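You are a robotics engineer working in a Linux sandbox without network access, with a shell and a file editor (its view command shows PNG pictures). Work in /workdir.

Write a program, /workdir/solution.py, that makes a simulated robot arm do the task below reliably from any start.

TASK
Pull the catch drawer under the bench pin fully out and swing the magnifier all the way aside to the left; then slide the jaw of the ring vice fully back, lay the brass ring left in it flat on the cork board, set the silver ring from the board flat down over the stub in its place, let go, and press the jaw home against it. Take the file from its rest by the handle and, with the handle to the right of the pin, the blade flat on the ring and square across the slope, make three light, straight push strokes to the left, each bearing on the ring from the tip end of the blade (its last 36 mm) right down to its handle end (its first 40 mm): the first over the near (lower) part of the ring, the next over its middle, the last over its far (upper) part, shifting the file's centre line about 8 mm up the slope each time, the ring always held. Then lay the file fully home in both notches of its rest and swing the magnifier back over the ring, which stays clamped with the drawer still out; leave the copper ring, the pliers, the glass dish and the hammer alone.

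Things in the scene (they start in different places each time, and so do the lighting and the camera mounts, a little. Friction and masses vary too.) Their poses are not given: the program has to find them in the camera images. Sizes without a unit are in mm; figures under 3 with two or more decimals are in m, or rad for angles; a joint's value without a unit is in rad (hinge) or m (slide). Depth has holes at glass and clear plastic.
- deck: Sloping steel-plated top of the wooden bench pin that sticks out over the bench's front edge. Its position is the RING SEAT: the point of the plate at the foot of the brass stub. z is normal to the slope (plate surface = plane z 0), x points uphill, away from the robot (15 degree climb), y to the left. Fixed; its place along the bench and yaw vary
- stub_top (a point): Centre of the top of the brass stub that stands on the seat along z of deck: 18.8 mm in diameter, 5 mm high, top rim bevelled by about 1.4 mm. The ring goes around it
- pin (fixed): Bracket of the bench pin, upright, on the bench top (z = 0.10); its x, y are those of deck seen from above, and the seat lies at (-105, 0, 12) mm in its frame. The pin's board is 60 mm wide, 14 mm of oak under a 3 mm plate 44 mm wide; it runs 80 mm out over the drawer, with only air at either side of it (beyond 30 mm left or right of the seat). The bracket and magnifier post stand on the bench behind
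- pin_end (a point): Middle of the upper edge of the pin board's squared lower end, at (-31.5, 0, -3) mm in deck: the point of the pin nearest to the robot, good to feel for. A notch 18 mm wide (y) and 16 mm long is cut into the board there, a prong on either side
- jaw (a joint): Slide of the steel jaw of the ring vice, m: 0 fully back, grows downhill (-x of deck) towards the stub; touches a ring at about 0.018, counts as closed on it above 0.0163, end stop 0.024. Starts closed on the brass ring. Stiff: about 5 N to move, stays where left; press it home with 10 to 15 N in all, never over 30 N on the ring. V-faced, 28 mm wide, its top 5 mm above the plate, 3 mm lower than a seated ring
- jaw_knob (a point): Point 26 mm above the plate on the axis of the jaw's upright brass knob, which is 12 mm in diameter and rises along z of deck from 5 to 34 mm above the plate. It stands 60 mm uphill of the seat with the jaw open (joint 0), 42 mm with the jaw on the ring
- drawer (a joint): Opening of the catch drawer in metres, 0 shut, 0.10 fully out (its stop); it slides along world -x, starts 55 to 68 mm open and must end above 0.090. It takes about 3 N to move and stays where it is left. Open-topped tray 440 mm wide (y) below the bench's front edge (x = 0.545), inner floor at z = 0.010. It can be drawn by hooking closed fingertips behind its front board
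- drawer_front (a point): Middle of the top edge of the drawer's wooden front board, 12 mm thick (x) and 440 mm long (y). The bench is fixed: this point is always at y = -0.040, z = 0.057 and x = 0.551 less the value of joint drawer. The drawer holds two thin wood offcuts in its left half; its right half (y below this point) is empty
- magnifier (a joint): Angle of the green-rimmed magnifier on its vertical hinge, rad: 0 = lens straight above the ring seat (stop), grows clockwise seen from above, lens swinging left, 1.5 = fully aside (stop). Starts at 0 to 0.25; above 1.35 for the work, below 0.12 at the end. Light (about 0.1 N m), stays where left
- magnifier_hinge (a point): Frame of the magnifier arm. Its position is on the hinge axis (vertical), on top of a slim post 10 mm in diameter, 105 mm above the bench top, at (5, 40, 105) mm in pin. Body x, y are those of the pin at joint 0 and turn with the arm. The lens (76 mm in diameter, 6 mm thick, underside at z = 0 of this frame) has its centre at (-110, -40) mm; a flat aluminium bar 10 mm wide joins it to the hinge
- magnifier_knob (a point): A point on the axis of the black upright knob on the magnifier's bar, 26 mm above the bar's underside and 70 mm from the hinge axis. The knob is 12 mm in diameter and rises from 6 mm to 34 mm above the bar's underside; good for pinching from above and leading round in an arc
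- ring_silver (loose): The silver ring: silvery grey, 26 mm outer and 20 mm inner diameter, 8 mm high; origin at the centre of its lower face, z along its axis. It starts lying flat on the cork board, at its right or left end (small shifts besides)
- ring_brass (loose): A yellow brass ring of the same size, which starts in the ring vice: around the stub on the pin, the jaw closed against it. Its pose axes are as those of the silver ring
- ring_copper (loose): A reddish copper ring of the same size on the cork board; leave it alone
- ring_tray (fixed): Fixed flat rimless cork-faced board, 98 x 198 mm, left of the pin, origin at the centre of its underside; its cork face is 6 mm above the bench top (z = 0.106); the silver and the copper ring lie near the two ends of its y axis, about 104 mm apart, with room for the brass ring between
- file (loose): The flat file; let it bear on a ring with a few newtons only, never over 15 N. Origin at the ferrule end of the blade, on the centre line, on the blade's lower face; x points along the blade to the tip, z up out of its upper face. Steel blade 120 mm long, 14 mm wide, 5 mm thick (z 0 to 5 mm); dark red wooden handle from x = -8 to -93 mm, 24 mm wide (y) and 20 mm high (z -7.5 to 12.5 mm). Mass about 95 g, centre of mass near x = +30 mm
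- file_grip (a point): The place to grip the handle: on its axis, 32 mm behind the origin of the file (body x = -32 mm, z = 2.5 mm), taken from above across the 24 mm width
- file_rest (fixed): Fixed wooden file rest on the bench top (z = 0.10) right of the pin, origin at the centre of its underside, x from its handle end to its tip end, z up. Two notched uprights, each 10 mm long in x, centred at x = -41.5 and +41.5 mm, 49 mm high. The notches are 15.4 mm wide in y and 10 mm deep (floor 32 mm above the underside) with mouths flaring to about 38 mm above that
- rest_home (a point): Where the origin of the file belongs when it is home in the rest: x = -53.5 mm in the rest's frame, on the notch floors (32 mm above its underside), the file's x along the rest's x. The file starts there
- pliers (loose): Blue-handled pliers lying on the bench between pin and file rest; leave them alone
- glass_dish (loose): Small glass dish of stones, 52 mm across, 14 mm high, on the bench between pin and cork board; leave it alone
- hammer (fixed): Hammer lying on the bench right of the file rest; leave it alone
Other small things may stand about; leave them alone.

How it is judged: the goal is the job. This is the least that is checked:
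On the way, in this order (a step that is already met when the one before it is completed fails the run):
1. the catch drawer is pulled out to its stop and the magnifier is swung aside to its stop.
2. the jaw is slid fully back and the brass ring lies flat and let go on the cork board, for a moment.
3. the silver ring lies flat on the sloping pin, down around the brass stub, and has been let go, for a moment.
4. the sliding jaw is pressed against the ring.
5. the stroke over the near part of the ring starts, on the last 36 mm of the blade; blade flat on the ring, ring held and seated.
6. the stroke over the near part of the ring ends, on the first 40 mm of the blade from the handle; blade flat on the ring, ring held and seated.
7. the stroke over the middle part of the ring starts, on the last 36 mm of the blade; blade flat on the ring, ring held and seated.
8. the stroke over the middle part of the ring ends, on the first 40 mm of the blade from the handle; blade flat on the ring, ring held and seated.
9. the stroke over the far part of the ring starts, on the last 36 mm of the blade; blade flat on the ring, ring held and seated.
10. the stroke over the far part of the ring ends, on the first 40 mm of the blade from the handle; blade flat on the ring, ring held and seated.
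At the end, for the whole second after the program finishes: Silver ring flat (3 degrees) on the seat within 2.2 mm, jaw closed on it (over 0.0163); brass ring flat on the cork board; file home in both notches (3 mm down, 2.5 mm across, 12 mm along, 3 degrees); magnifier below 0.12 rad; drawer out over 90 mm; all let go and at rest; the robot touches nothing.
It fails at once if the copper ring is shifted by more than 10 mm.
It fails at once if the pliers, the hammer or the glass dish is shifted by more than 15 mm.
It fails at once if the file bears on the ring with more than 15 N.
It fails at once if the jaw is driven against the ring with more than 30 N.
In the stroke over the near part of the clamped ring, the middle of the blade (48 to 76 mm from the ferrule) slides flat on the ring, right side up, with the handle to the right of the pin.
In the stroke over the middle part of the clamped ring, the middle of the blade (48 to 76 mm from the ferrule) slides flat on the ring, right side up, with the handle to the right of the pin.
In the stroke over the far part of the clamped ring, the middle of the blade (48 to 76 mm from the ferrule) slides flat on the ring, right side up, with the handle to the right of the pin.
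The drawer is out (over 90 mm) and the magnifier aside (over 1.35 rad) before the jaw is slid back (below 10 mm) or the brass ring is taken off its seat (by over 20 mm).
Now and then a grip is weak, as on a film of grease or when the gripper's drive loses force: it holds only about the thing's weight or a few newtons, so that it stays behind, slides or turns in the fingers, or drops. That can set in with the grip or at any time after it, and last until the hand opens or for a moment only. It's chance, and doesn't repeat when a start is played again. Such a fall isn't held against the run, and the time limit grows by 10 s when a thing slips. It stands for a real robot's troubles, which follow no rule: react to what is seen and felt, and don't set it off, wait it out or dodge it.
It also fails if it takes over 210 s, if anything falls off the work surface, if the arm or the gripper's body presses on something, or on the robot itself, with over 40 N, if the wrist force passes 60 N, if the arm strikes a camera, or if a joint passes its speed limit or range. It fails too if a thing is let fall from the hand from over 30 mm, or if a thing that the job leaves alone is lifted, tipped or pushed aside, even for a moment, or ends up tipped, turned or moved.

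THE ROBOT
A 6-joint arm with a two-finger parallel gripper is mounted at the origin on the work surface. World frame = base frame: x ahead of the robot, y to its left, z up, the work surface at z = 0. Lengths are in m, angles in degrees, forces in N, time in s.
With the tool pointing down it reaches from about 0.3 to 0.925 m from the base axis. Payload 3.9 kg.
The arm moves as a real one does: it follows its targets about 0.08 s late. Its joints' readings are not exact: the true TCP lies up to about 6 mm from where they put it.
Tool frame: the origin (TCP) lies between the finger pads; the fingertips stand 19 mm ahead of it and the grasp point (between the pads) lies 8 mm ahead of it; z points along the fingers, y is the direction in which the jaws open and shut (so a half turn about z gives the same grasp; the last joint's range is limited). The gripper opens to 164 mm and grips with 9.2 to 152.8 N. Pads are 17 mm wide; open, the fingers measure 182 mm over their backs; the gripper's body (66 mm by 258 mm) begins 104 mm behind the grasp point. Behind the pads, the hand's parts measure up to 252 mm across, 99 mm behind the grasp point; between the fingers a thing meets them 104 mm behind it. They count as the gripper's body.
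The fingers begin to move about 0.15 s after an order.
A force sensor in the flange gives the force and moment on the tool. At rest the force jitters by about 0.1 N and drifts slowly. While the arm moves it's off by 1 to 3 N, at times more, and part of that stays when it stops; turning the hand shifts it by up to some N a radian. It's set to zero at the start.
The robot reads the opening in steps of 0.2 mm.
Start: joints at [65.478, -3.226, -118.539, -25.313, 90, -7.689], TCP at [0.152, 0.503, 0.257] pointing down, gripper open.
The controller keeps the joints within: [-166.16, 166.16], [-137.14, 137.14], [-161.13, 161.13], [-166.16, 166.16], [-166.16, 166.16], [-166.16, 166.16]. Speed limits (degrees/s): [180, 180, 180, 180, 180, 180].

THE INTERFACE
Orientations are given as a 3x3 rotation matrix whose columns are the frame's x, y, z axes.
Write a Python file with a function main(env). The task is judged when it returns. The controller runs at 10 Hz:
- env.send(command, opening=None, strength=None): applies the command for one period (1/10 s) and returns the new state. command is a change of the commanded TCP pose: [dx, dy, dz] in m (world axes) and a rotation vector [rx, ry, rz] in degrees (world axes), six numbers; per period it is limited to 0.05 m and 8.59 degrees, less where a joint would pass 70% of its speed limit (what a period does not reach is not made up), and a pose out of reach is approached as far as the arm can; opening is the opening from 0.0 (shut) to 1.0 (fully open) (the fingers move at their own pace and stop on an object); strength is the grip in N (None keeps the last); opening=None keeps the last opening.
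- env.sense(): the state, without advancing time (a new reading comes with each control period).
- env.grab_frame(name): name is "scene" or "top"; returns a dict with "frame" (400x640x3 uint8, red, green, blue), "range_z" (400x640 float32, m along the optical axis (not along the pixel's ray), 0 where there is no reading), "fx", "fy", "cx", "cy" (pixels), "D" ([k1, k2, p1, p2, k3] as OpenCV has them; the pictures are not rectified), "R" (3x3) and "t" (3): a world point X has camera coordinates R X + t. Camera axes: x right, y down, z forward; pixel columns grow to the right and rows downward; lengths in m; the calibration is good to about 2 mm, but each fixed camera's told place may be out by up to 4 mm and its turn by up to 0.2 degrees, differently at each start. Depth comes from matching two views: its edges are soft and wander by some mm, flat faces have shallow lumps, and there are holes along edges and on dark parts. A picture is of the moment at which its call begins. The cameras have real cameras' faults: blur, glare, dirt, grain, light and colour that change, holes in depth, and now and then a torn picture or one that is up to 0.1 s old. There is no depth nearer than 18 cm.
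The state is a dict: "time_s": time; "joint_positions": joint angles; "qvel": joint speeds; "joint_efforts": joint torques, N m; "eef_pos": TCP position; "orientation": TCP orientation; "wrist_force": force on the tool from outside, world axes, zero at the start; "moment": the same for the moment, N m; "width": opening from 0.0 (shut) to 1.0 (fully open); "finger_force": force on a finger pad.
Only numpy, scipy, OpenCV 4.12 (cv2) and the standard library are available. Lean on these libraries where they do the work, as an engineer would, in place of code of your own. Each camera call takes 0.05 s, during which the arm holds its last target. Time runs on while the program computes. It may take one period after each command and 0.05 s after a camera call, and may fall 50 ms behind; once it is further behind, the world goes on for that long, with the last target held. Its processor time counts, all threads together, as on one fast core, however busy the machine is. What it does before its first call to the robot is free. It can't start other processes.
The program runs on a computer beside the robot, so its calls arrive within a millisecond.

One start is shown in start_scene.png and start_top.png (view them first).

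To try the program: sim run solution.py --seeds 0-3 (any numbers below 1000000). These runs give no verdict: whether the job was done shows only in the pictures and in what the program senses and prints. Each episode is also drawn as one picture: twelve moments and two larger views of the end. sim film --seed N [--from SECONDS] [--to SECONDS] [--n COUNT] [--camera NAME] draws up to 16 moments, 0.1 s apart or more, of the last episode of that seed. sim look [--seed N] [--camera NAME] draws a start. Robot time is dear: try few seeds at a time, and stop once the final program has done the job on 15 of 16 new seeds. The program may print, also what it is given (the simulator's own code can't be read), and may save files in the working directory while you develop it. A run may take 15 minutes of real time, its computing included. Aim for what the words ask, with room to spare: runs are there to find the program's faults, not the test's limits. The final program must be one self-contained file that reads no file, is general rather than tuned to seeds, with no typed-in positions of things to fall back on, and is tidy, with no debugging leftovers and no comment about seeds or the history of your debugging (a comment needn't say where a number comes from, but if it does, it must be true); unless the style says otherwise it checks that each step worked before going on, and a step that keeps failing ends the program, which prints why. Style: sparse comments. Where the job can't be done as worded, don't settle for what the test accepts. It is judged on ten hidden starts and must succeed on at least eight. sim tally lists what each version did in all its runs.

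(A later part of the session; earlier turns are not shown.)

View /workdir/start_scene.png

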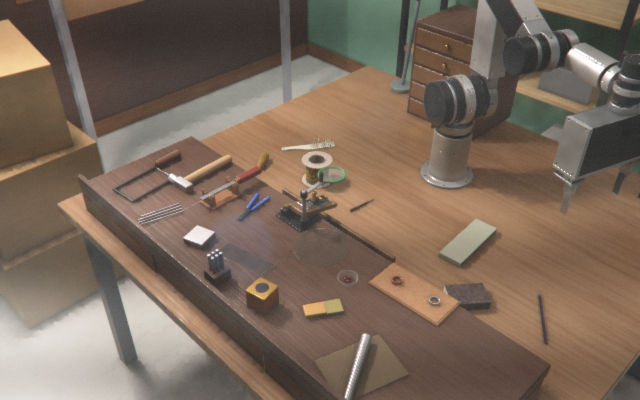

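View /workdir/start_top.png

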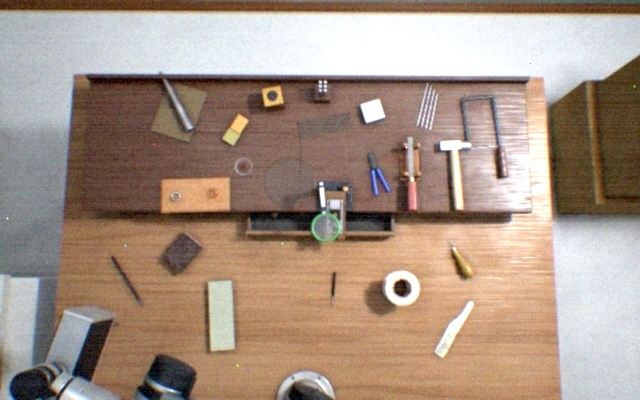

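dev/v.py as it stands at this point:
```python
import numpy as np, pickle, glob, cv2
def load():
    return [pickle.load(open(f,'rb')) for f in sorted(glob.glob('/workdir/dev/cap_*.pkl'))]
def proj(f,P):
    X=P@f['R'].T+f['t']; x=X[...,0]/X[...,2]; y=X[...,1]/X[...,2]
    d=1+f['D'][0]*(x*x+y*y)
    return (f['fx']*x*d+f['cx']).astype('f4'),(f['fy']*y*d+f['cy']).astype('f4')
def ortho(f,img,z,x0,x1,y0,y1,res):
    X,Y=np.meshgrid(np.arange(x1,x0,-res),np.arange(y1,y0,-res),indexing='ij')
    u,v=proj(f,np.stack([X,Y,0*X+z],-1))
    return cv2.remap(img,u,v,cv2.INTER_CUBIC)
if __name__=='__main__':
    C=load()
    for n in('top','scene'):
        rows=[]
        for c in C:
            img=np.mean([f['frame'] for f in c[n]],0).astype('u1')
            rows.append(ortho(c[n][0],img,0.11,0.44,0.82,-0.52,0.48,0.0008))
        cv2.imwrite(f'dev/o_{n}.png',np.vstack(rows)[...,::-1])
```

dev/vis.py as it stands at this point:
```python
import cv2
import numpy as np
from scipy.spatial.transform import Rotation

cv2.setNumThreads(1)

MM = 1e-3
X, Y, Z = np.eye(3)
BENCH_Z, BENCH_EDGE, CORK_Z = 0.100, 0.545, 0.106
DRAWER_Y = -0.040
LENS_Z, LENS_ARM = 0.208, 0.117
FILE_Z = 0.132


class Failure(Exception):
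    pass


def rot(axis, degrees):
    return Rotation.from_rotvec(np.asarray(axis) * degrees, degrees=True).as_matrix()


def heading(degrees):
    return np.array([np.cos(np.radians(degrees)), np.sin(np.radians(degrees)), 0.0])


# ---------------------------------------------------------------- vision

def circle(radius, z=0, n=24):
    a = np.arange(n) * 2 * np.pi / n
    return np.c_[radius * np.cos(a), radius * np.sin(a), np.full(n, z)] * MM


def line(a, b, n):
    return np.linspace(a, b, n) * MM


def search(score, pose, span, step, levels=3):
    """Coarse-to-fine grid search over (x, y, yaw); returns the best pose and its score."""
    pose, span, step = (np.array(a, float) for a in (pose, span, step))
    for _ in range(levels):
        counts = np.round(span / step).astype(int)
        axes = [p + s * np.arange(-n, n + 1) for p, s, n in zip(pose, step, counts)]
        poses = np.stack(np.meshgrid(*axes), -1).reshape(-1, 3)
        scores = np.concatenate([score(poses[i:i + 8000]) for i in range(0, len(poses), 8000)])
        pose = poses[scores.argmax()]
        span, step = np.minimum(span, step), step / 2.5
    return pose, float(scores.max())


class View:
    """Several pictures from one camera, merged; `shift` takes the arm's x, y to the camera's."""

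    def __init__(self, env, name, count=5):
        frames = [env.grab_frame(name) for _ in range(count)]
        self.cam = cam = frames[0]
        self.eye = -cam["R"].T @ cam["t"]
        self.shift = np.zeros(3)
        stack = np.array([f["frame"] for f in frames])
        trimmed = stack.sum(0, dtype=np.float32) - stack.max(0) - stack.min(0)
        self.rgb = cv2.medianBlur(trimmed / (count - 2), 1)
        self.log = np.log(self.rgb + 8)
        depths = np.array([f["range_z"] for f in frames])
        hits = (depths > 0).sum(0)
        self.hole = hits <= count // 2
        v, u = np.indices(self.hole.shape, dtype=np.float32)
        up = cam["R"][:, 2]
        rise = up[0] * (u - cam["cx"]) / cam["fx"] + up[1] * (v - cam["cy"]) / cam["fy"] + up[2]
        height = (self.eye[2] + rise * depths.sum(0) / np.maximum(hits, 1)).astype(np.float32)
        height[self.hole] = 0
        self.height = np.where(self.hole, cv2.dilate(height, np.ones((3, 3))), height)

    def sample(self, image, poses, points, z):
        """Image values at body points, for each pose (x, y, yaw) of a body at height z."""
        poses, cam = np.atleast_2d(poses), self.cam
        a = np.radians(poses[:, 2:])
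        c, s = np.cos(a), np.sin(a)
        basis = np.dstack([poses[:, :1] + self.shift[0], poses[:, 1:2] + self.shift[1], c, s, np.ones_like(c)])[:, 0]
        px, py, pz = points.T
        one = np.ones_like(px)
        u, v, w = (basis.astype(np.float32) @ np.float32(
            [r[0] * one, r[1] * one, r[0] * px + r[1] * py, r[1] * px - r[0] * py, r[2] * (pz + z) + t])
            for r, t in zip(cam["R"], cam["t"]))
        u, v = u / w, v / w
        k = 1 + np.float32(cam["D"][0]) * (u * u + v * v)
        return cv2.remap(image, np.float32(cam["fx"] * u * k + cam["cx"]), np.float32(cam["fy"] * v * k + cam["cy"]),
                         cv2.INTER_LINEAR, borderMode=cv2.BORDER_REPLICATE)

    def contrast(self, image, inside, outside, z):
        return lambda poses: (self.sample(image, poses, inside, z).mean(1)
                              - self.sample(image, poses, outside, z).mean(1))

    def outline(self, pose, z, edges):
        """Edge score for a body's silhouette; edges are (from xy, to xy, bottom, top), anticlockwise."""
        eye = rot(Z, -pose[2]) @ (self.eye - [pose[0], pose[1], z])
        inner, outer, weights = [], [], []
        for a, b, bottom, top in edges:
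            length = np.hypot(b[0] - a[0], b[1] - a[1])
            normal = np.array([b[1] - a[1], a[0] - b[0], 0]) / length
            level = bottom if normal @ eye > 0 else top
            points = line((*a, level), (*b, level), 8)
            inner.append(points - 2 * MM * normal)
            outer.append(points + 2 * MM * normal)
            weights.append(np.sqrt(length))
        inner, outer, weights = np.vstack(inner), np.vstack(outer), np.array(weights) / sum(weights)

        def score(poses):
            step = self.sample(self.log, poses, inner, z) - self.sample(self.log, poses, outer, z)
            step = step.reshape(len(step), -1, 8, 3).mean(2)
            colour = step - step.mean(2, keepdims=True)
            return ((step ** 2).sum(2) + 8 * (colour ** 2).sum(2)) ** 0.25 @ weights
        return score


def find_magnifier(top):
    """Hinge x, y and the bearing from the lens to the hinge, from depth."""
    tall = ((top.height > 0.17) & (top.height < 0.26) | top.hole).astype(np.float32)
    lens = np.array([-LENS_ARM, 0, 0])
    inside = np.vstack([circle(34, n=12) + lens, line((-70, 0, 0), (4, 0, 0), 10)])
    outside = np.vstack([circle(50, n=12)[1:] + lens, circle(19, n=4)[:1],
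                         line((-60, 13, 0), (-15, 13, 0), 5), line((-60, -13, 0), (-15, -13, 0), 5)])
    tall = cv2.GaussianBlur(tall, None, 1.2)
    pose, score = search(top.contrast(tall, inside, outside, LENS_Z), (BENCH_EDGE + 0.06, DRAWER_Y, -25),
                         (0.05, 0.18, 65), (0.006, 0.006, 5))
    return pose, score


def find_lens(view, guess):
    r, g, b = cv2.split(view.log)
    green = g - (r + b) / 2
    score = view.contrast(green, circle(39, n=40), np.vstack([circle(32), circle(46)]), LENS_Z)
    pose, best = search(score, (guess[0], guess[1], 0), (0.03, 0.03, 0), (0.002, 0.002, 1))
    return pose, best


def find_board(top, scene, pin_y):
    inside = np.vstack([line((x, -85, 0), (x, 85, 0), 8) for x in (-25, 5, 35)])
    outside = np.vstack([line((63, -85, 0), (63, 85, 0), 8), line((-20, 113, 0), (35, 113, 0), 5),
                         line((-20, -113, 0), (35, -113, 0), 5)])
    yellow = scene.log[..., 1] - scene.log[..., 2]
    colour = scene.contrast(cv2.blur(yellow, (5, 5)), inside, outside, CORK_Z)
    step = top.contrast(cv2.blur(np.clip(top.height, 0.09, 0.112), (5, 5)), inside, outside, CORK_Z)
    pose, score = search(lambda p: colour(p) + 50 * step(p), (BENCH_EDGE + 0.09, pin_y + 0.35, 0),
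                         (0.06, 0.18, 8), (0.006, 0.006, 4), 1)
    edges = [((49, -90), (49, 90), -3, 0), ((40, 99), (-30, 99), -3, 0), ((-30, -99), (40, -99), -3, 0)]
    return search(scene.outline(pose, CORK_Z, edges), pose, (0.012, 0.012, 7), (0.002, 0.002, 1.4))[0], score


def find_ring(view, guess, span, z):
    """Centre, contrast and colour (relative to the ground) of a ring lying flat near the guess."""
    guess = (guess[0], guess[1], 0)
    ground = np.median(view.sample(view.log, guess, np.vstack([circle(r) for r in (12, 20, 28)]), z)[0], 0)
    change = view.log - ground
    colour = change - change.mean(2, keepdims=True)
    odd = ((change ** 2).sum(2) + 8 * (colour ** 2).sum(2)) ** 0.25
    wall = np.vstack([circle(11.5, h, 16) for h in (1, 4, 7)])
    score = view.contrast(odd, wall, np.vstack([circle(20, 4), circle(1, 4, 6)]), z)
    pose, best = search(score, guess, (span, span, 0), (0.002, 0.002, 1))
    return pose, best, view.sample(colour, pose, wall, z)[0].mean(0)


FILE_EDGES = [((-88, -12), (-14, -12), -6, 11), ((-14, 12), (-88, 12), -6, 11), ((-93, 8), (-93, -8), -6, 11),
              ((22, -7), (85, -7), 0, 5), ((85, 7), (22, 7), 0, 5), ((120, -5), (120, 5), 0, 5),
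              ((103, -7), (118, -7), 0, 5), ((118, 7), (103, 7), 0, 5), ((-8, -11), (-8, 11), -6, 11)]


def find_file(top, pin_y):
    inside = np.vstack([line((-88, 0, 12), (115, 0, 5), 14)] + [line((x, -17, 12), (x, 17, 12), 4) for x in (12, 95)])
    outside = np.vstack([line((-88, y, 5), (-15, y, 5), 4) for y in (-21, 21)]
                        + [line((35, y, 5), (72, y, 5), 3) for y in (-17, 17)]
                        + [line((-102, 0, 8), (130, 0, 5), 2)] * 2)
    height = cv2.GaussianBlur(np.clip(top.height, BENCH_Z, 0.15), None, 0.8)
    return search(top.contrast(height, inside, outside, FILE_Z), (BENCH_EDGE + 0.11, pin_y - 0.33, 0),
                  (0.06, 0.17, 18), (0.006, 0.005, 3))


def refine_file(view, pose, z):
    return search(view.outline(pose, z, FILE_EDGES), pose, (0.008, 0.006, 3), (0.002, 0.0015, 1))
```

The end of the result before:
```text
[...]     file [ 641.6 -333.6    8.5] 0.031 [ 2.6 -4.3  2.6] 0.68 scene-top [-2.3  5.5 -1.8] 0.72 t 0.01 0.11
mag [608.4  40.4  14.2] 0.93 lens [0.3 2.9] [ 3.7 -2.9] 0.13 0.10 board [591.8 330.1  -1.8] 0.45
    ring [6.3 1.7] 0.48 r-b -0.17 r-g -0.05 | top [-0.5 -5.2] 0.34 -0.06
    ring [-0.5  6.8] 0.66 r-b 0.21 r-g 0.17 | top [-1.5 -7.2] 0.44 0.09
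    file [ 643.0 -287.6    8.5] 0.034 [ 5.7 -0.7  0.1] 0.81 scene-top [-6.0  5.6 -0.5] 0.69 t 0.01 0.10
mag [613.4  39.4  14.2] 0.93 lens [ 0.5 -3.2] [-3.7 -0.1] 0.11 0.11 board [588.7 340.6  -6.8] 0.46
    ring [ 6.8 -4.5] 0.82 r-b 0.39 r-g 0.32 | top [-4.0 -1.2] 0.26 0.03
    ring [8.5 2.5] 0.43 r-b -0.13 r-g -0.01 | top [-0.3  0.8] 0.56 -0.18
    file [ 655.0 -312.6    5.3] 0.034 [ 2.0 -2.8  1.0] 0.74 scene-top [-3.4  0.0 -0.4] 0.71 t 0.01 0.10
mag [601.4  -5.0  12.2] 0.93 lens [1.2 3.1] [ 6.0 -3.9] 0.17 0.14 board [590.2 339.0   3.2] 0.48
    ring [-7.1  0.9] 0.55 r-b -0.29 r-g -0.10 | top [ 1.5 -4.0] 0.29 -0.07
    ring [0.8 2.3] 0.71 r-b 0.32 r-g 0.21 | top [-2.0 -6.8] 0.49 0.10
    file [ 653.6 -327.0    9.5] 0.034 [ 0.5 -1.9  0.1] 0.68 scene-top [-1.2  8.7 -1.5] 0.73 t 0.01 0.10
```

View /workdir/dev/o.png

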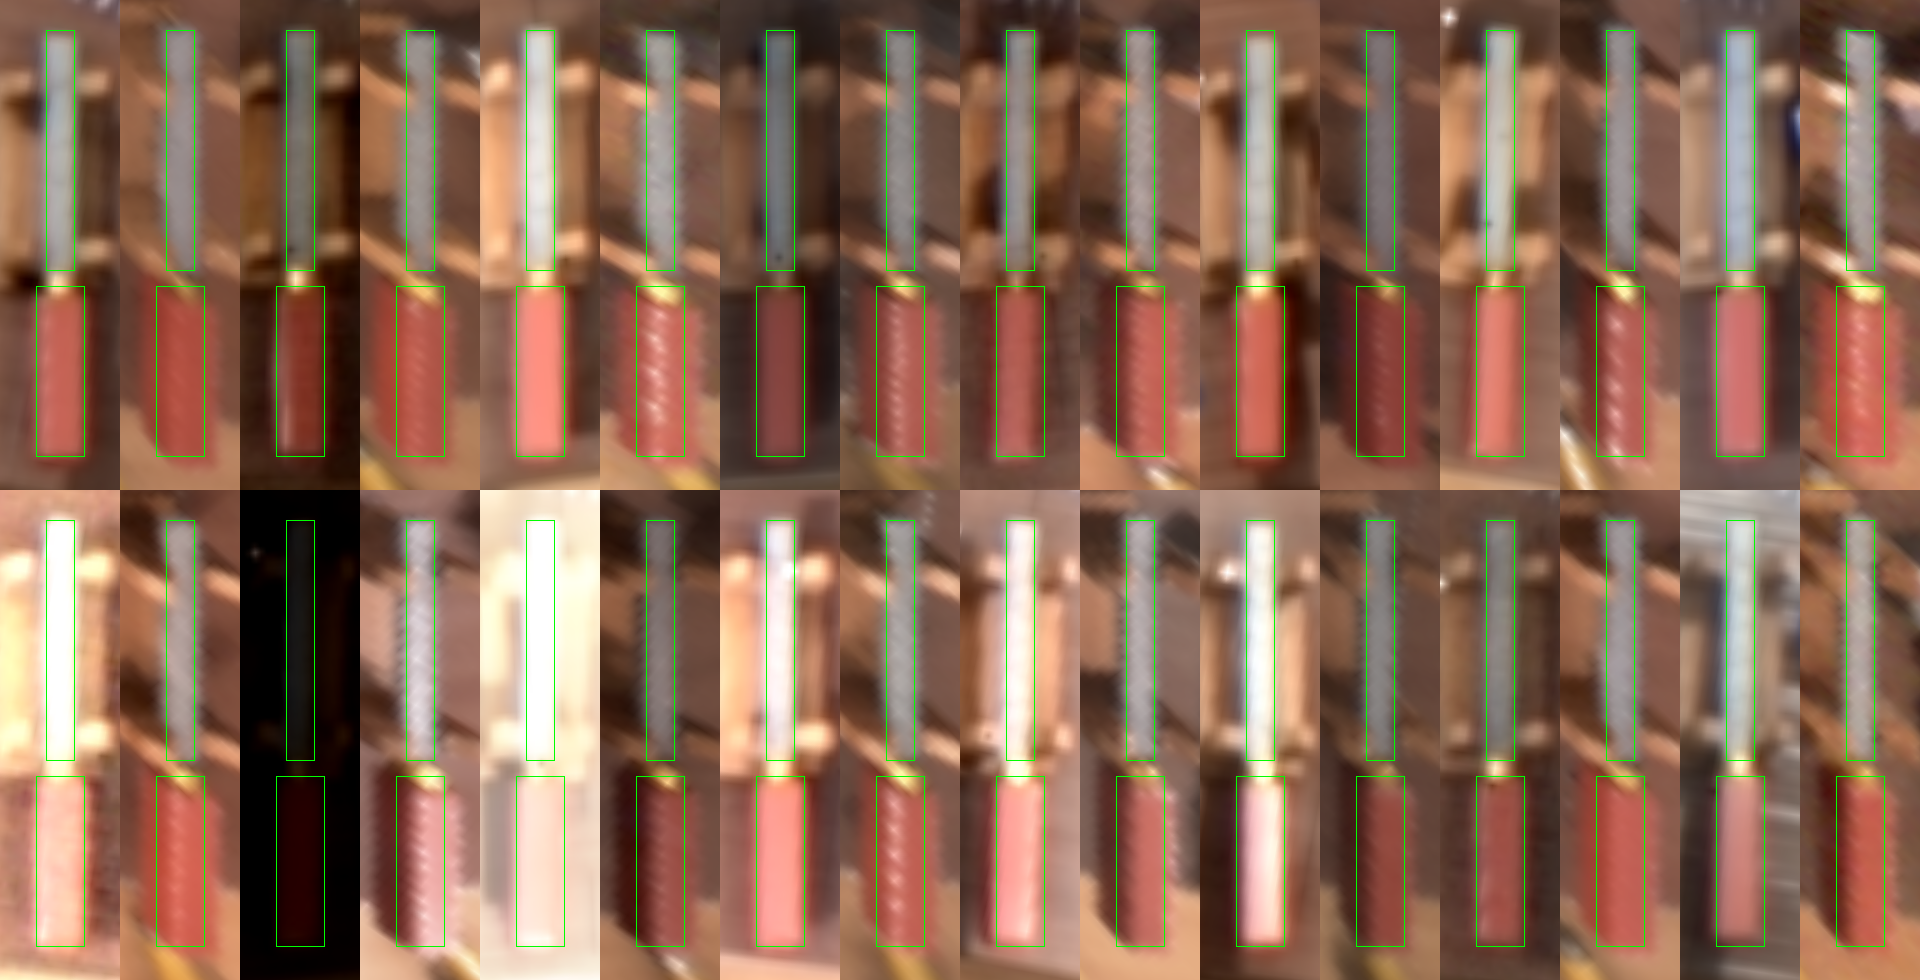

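```bash
cd /workdir/dev; cat > t2.py <<'E'
from vis import *
import v,time
np.set_printoptions(precision=2,suppress=True,linewidth=200,floatmode='fixed')
ims=[]
for c in v.load()[:12]:
    class E:
        i=0
        def grab_frame(s,n):s.i+=1;return c[n][s.i-1]
    T,S=View(E(),'top'),View(E(),'scene')
    m,ms=find_magnifier(T);L=m*[1,1,0]-LENS_ARM*heading(m[2])
    gx,gy=np.mgrid[60:-60:-.5,60:-60:-.5]
    pts=np.c_[gx.ravel(),gy.ravel(),0*gx.ravel()]*MM
    for V in(T,S):
        p,_=find_lens(V,L)
        im=np.vstack([V.sample(V.rgb,p,q,LENS_Z)[0] for q in np.array_split(pts,3)]).reshape(*gx.shape,3).astype('u1').copy()
        cv2.circle(im,(120,120),78,(255,0,0));ims.append(im)
    # channel misregistration by region
    for V,regs in((T,[(150,120),(290,150),(400,130)]),(S,[(160,160),(290,190),(380,250)])):
        o=[]
        for u,w in regs:
            P=V.rgb[w-40:w+70,u-40:u+70];win=cv2.createHanningWindow((110,110),cv2.CV_32F)
            o+=[np.array(cv2.phaseCorrelate(P[...,1].copy(),P[...,k].copy(),win)[0]) for k in(0,2)]
        print(*o)
cv2.imwrite('o.png',np.vstack([np.hstack(ims[i:i+8]) for i in(0,8,16)])[...,::-1])
E
python3 t2.py
```

View /workdir/dev/o.png

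```text
[-0.10 -0.10] [0.17 0.10] [0.01 0.01] [ 0.04 -0.00] [ 0.14 -0.03] [-0.11  0.08]
[0.11 0.00] [-0.02 -0.03] [-0.05 -0.24] [0.07 0.02] [-0.17  0.18] [ 0.08 -0.03]
[-0.12 -0.08] [0.09 0.13] [0.02 0.04] [-0.01  0.04] [ 0.10 -0.06] [-0.17  0.04]
[ 0.03 -0.03] [0.09 0.03] [-0.01 -0.16] [0.04 0.06] [-0.21 -0.37] [0.13 0.32]
[-0.19 -0.14] [0.28 0.17] [ 0.02 -0.01] [ 0.05 -0.00] [ 0.17 -0.11] [-0.07  0.09]
[-0.02  0.06] [ 0.09 -0.03] [0.10 0.02] [-0.13 -0.04] [ 0.01 -0.44] [-0.08  0.27]
[-0.23 -0.05] [0.20 0.08] [-0.03 -0.04] [0.04 0.05] [ 0.11 -0.12] [-0.09  0.09]
[0.06 0.08] [-0.00 -0.01] [ 0.19 -0.09] [0.05 0.03] [ 0.06 -0.34] [-0.08  0.17]
[-0.17 -0.05] [0.20 0.09] [0.05 0.01] [0.04 0.01] [ 0.14 -0.09] [-0.14  0.06]
[-0.01  0.03] [ 0.08 -0.04] [ 0.02 -0.07] [-0.04 -0.00] [-0.24  0.09] [0.09 0.02]
[-0.18 -0.16] [0.19 0.13] [-0.01 -0.02] [ 0.01 -0.01] [ 0.07 -0.13] [-0.12  0.10]
[ 0.10 -0.04] [0.04 0.04] [-0.09 -0.07] [0.10 0.06] [-0.14  0.14] [0.04 0.01]
[-0.16 -0.11] [0.21 0.10] [-0.00 -0.03] [-0.00 -0.02] [ 0.13 -0.08] [-0.11  0.08]
[0.16 0.06] [0.04 0.01] [-0.07 -0.14] [-0.00  0.00] [-0.09 -0.13] [0.04 0.03]
[-0.24 -0.11] [0.37 0.09] [-0.02 -0.03] [0.05 0.02] [ 0.10 -0.11] [-0.07  0.08]
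[ 0.08 -0.03] [0.00 0.01] [ 0.07 -0.12] [ 0.14 -0.02] [ 0.04 -0.27] [-0.10  0.19]
[-0.19 -0.17] [0.33 0.05] [ 0.05 -0.08] [-0.06  0.04] [ 0.22 -0.01] [-0.11  0.12]
[0.07 0.01] [-0.01  0.00] [ 0.02 -0.06] [0.12 0.03] [-0.22 -0.02] [0.09 0.03]
[-0.10 -0.02] [0.16 0.00] [-0.03  0.09] [ 0.15 -0.07] [ 0.13 -0.12] [-0.17  0.05]
[ 0.11 -0.03] [-0.01  0.05] [-0.03 -0.08] [0.04 0.07] [-0.23  0.13] [ 0.04 -0.03]
[-0.20 -0.18] [0.22 0.13] [-0.02  0.02] [0.04 0.11] [0.36 0.02] [-0.17  0.00]
[ 0.08 -0.05] [0.08 0.02] [-0.01 -0.08] [-0.02  0.02] [-0.11 -0.31] [0.07 0.12]
[-0.19 -0.16] [0.11 0.22] [0.07 0.02] [-0.01 -0.03] [ 0.25 -0.34] [-0.15  0.03]
[0.08 0.06] [-0.00 -0.02] [0.19 0.01] [-0.07 -0.09] [-0.42  0.13] [ 0.01 -0.01]
```

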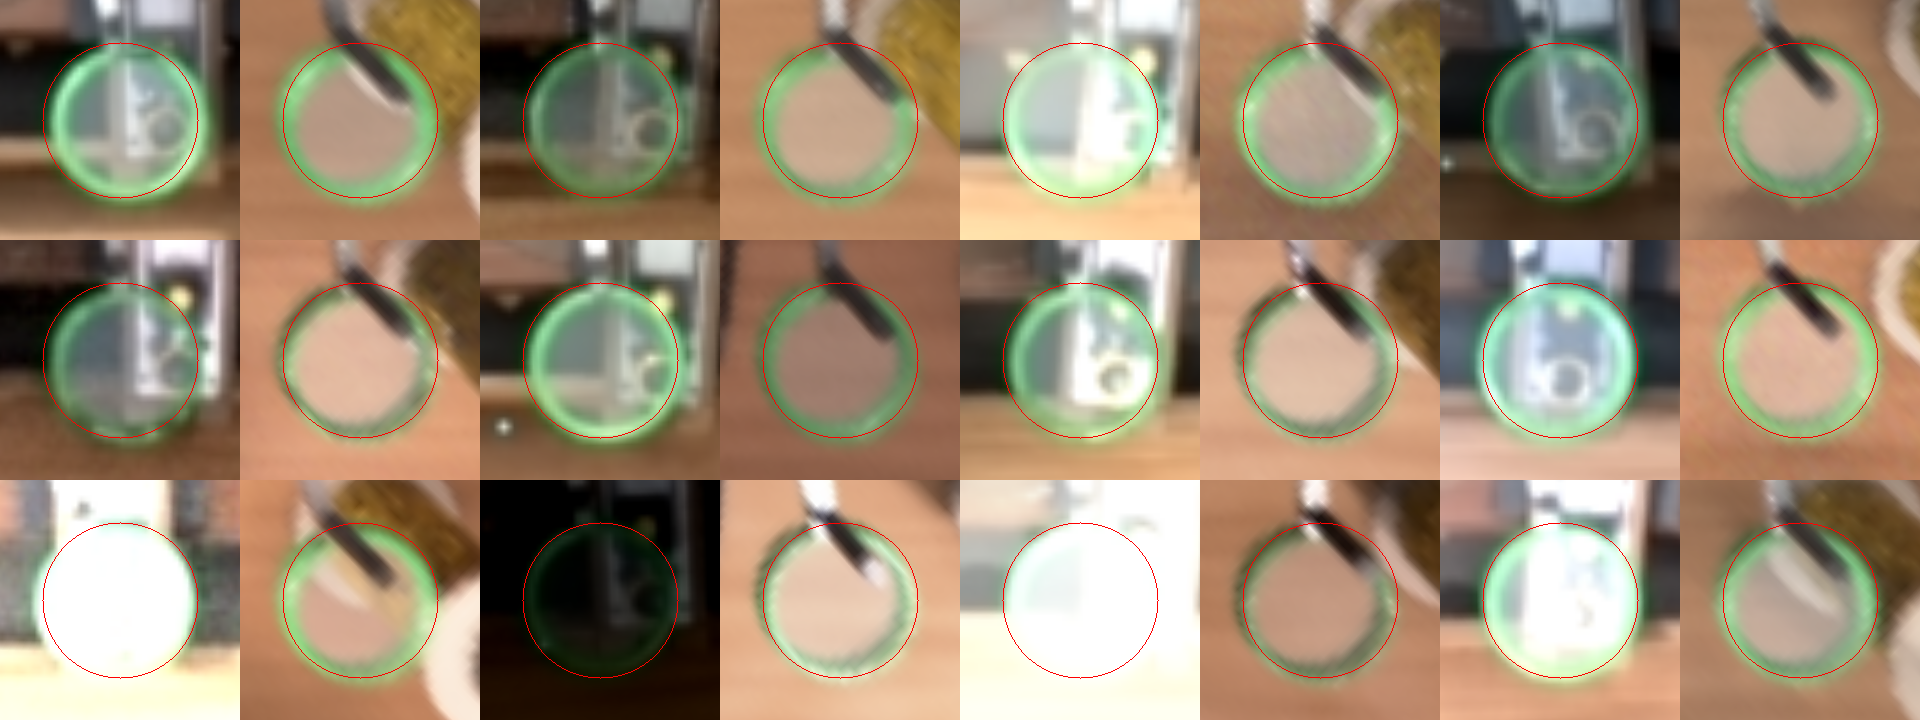

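```bash
cd /workdir/dev; sed -i 's/circle(39, n=40), np.vstack(\[circle(32), circle(46)\])/circle(36.7, n=48), np.vstack([circle(29), circle(45)])/' vis.py; python3 t1.py | awk '/^mag/{printf "%s\n",substr($0,1,70)} /ring/{printf "   %s",substr($0,index($0,"|"))} /file/{print "   " substr($0,index($0,"scene-top"))}'
```

```text
mag [603.6 -22.0  11.2] 0.91 lens [2.8 6.8] [-2.5 -5.3] 0.20 0.24 boar
   | top [-3.2 -6.9] 0.52 -0.19   | top [ -8.3 -10.2] 0.43 0.13   scene-top [-1.0  7.6 -0.4] 0.66 t 0.02 0.11
mag [613.4 -16.0   1.2] 0.92 lens [1.7 3.5] [-2.9  2.5] 0.21 0.19 boar
   | top [-0.8 -7.5] 0.46 0.11   | top [ 1.5 -2.3] 0.44 -0.12   scene-top [0.1 7.7 0.7] 0.66 t 0.01 0.10
mag [614.6 -17.4   0.0] 0.92 lens [-0.3 -3.7] [-15.2  -2.6] 0.09 0.19 
   | top [-2.5 -3.1] 0.45 0.18   | top [-2.9  0.5] 0.32 -0.01   scene-top [ 4.9 -1.2  0.6] 0.65 t 0.01 0.09
mag [598.0  60.6  19.6] 0.88 lens [0.0 5.7] [ 8.0 -8.8] 0.17 0.23 boar
   | top [-1.2 -6.0] 0.59 0.13   | top [-2.3 -4.8] 0.32 -0.05   scene-top [-0.5  8.3  0.0] 0.68 t 0.01 0.09
mag [606.0 -13.6   5.0] 0.93 lens [1.5 4.5] [ 3.0 -5.0] 0.26 0.18 boar
   | top [-2.0 -6.5] 0.25 -0.04   | top [-8.0 -9.1] 0.39 0.12   scene-top [ 0.8  7.8 -1.6] 0.68 t 0.01 0.09
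mag [606.0  42.6   4.6] 0.91 lens [4.2 5.5] [-7.0 -4.3] 0.17 0.27 boar
   | top [-4.0 -7.5] 0.35 -0.09   | top [-8.0 -8.0] 0.56 0.12   scene-top [-0.4  7.4 -1.2] 0.67 t 0.01 0.09
mag [608.6   3.0   6.6] 0.89 lens [0.8 2.3] [-1.7 -5.5] 0.15 0.16 boar
   | top [-4.3 -8.0] 0.44 0.12   | top [ 2.0 -5.7] 0.45 -0.08   scene-top [ 2.2  6.8 -1.2] 0.73 t 0.01 0.09
mag [606.0  39.0  17.0] 0.93 lens [ 2.0 -4.0] [-2.0 -0.8] 0.16 0.27 bo
   | top [-1.2 -1.2] 0.47 0.18   | top [-5.7 -1.1] 0.30 0.04   scene-top [ 4.5 -4.7  0.4] 0.73 t 0.02 0.10
mag [610.0 -16.0  20.8] 0.92 lens [ 2.0 -6.0] [-5.3 11.2] 0.06 0.23 bo
   | top [-10.2 -10.2] 0.00 0.00   | top [0.0 4.8] 0.37 0.00   scene-top [ 1.0 -4.1 -0.6] 0.73 t 0.01 0.09
mag [603.8  51.0   8.8] 0.88 lens [-0.5 -2.3] [2.5 1.1] 0.33 0.15 boar
   | top [1.5 1.2] 0.67 -0.18   | top [-4.8 -3.7] 0.87 0.58   scene-top [-1.2  0.0 -1.7] 0.75 t 0.01 0.09
mag [602.6   1.0   0.0] 0.92 lens [1.5 4.0] [ 1.3 -8.0] 0.03 0.15 boar
   | top [-4.5 -9.1] 0.33 0.06   | top [-0.3 -4.3] 0.16 0.00   scene-top [ 1.2  5.2 -1.5] 0.75 t 0.01 0.09
mag [612.0 -24.6  10.8] 0.89 lens [-0.3 -3.5] [2.0 8.4] 0.12 0.20 boar
   | top [-0.8  2.0] 0.25 0.01   | top [-1.2  1.2] 0.56 0.13   scene-top [-0.6 -2.8 -0.3] 0.72 t 0.01 0.09
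mag [608.8  51.4  14.2] 0.91 lens [1.9 5.2] [-0.4 -5.2] 0.18 0.17 boar
   | top [-3.2 -5.7] 0.38 -0.09   | top [-5.2 -6.0] 0.58 0.27   scene-top [-1.1  6.2 -1.8] 0.72 t 0.01 0.10
mag [608.4  40.4  14.2] 0.93 lens [0.8 4.5] [ 2.7 -3.0] 0.16 0.23 boar
   | top [-1.2 -5.2] 0.35 -0.07   | top [-2.3 -7.2] 0.42 0.09   scene-top [-4.9  5.8 -0.3] 0.69 t 0.01 0.10
mag [613.4  39.4  14.2] 0.93 lens [ 0.0 -6.3] [-4.8  4.0] 0.14 0.24 bo
   | top [-5.2  2.8] 0.27 0.03   | top [-1.2  4.5] 0.55 -0.18   scene-top [-2.3 -3.8 -0.6] 0.71 t 0.01 0.10
mag [601.4  -5.0  12.2] 0.93 lens [2.0 5.5] [ 4.3 -4.7] 0.19 0.24 boar
   | top [-0.3 -4.8] 0.29 -0.06   | top [-3.5 -7.5] 0.53 0.10   scene-top [ 0.6  9.5 -1.5] 0.73 t 0.01 0.10
```

```bash
cd /workdir/dev; sed -i 's/r, g, b = cv2.split(view.log)/r, g, b = cv2.split(view.rgb)/' vis.py; python3 t1.py | awk '/^mag/{printf "%s\n",substr($0,1,74)} /ring/{printf "   %s",substr($0,index($0,"|"))} /file/{print "   " substr($0,index($0,"scene-top"))}'; python3 t2.py >/dev/null; python3 -c "
import v,cv2,numpy as np
C=v.load();o=[]
for c in C[:4]:
    a=np.mean([f['frame'] for f in c['top']],0)[195:255,285:355]
    g=a[...,1]-(a[...,0]+a[...,2])/2
    o.append(np.vstack([a,np.dstack([g*3+100]*3)]))
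cv2.imwrite('o2.png',cv2.resize(np.clip(np.hstack(o),0,255).astype('u1'),None,fx=6,fy=6,interpolation=0)[...,::-1])"
```

View /workdir/dev/o2.png

```text
mag [603.6 -22.0  11.2] 0.91 lens [-0.5 -0.3] [0.8 1.8] 29.69 44.16 board 
   | top [0.0 0.3] 0.53 -0.18   | top [-4.8 -3.5] 0.43 0.11   scene-top [-4.3  0.6 -0.4] 0.66 t 0.02 0.11
mag [613.4 -16.0   1.2] 0.92 lens [-0.3 -2.0] [-1.2  7.7] 18.88 32.31 boar
   | top [ 0.8 -2.0] 0.44 0.12   | top [3.1 3.1] 0.47 -0.15   scene-top [-1.5  4.9 -0.6] 0.67 t 0.02 0.10
mag [614.6 -17.4   0.0] 0.92 lens [-0.2 -2.5] [-15.4  -3.8] 21.24 34.74 bo
   | top [-2.8 -4.3] 0.46 0.18   | top [-3.2 -0.3] 0.32 -0.01   scene-top [5.2 0.0 0.4] 0.65 t 0.01 0.10
mag [598.0  60.6  19.6] 0.88 lens [-0.8  0.0] [ 8.5 -2.8] 19.85 34.15 boar
   | top [-0.8  0.0] 0.62 0.13   | top [-1.7  0.5] 0.34 -0.04   scene-top [-1.1  2.6 -0.2] 0.68 t 0.01 0.10
mag [606.0 -13.6   5.0] 0.93 lens [-1.7 -0.8] [5.7 0.0] 20.40 27.37 board 
   | top [ 0.3 -1.2] 0.30 -0.04   | top [-5.5 -4.5] 0.34 0.09   scene-top [-2.1  2.6 -1.6] 0.68 t 0.01 0.10
mag [606.0  42.6   4.6] 0.91 lens [ 1.7 -0.3] [-4.5  1.2] 29.02 35.67 boar
   | top [-1.7 -2.3] 0.35 -0.09   | top [-5.5 -2.5] 0.56 0.13   scene-top [-2.9  2.1 -1.4] 0.67 t 0.01 0.10
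mag [608.6   3.0   6.6] 0.89 lens [-0.5 -2.3] [-1.0 -1.4] 26.61 25.59 boar
   | top [-3.7 -3.5] 0.40 0.11   | top [ 2.3 -1.7] 0.43 -0.09   scene-top [ 1.4  2.6 -1.4] 0.73 t 0.01 0.10
mag [606.0  39.0  17.0] 0.93 lens [0.5 0.5] [-0.8 -5.3] 28.31 48.63 board 
   | top [ 0.0 -5.5] 0.46 0.18   | top [-4.3 -5.7] 0.30 0.04   scene-top [ 3.4 -0.2  0.3] 0.73 t 0.01 0.10
mag [610.0 -16.0  20.8] 0.92 lens [ 2.3 -4.8] [-5.8 10.3] 8.41 43.16 board
   | top [-10.2 -10.2] 0.00 0.00   | top [-0.8  3.7] 0.37 0.00   scene-top [ 2.1 -2.9 -0.7] 0.73 t 0.01 0.10
mag [603.8  51.0   8.8] 0.88 lens [-1.7 -3.2] [3.2 1.5] 11.65 27.96 board 
   | top [2.5 1.7] 0.67 -0.17   | top [-4.0 -3.5] 0.88 0.57   scene-top [-2.3 -0.4 -1.4] 0.75 t 0.01 0.10
mag [602.6   1.0   0.0] 0.92 lens [2.3 2.0] [-0.6 -6.5] 5.24 21.04 board [
   | top [-6.6 -7.7] 0.34 0.06   | top [-2.3 -2.8] 0.15 0.00   scene-top [ 2.9  4.0 -1.6] 0.75 t 0.01 0.10
mag [612.0 -24.6  10.8] 0.89 lens [-0.7 -0.8] [1.6 5.7] 27.97 34.92 board 
   | top [-1.2 -0.8] 0.25 0.01   | top [-2.0 -1.5] 0.57 0.13   scene-top [ 0.0 -0.1 -0.2] 0.72 t 0.01 0.10
mag [608.8  51.4  14.2] 0.91 lens [-1.5  0.0] [ 2.7 -0.3] 29.11 26.64 boar
   | top [ 0.0 -1.2] 0.35 -0.07   | top [-2.0 -1.1] 0.58 0.27   scene-top [-4.2  1.3 -1.8] 0.72 t 0.01 0.09
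mag [608.4  40.4  14.2] 0.93 lens [ 0.3 -2.0] [2.9 2.9] 25.15 27.27 board 
   | top [-0.8  0.8] 0.34 -0.07   | top [-2.3 -1.5] 0.44 0.10   scene-top [-5.2 -0.2 -0.5] 0.69 t 0.01 0.09
mag [613.4  39.4  14.2] 0.93 lens [ 0.0 -1.5] [-4.8 -0.8] 20.09 41.53 boar
   | top [-5.2 -2.0] 0.27 0.03   | top [-1.2  0.0] 0.56 -0.19   scene-top [-2.7  0.9 -0.6] 0.71 t 0.01 0.09
mag [601.4  -5.0  12.2] 0.93 lens [ 0.8 -0.8] [5.5 1.6] 25.71 41.38 board 
   | top [1.1 1.1] 0.30 -0.07   | top [-2.0 -1.2] 0.53 0.11   scene-top [-0.8  3.1 -1.6] 0.73 t 0.01 0.09
```

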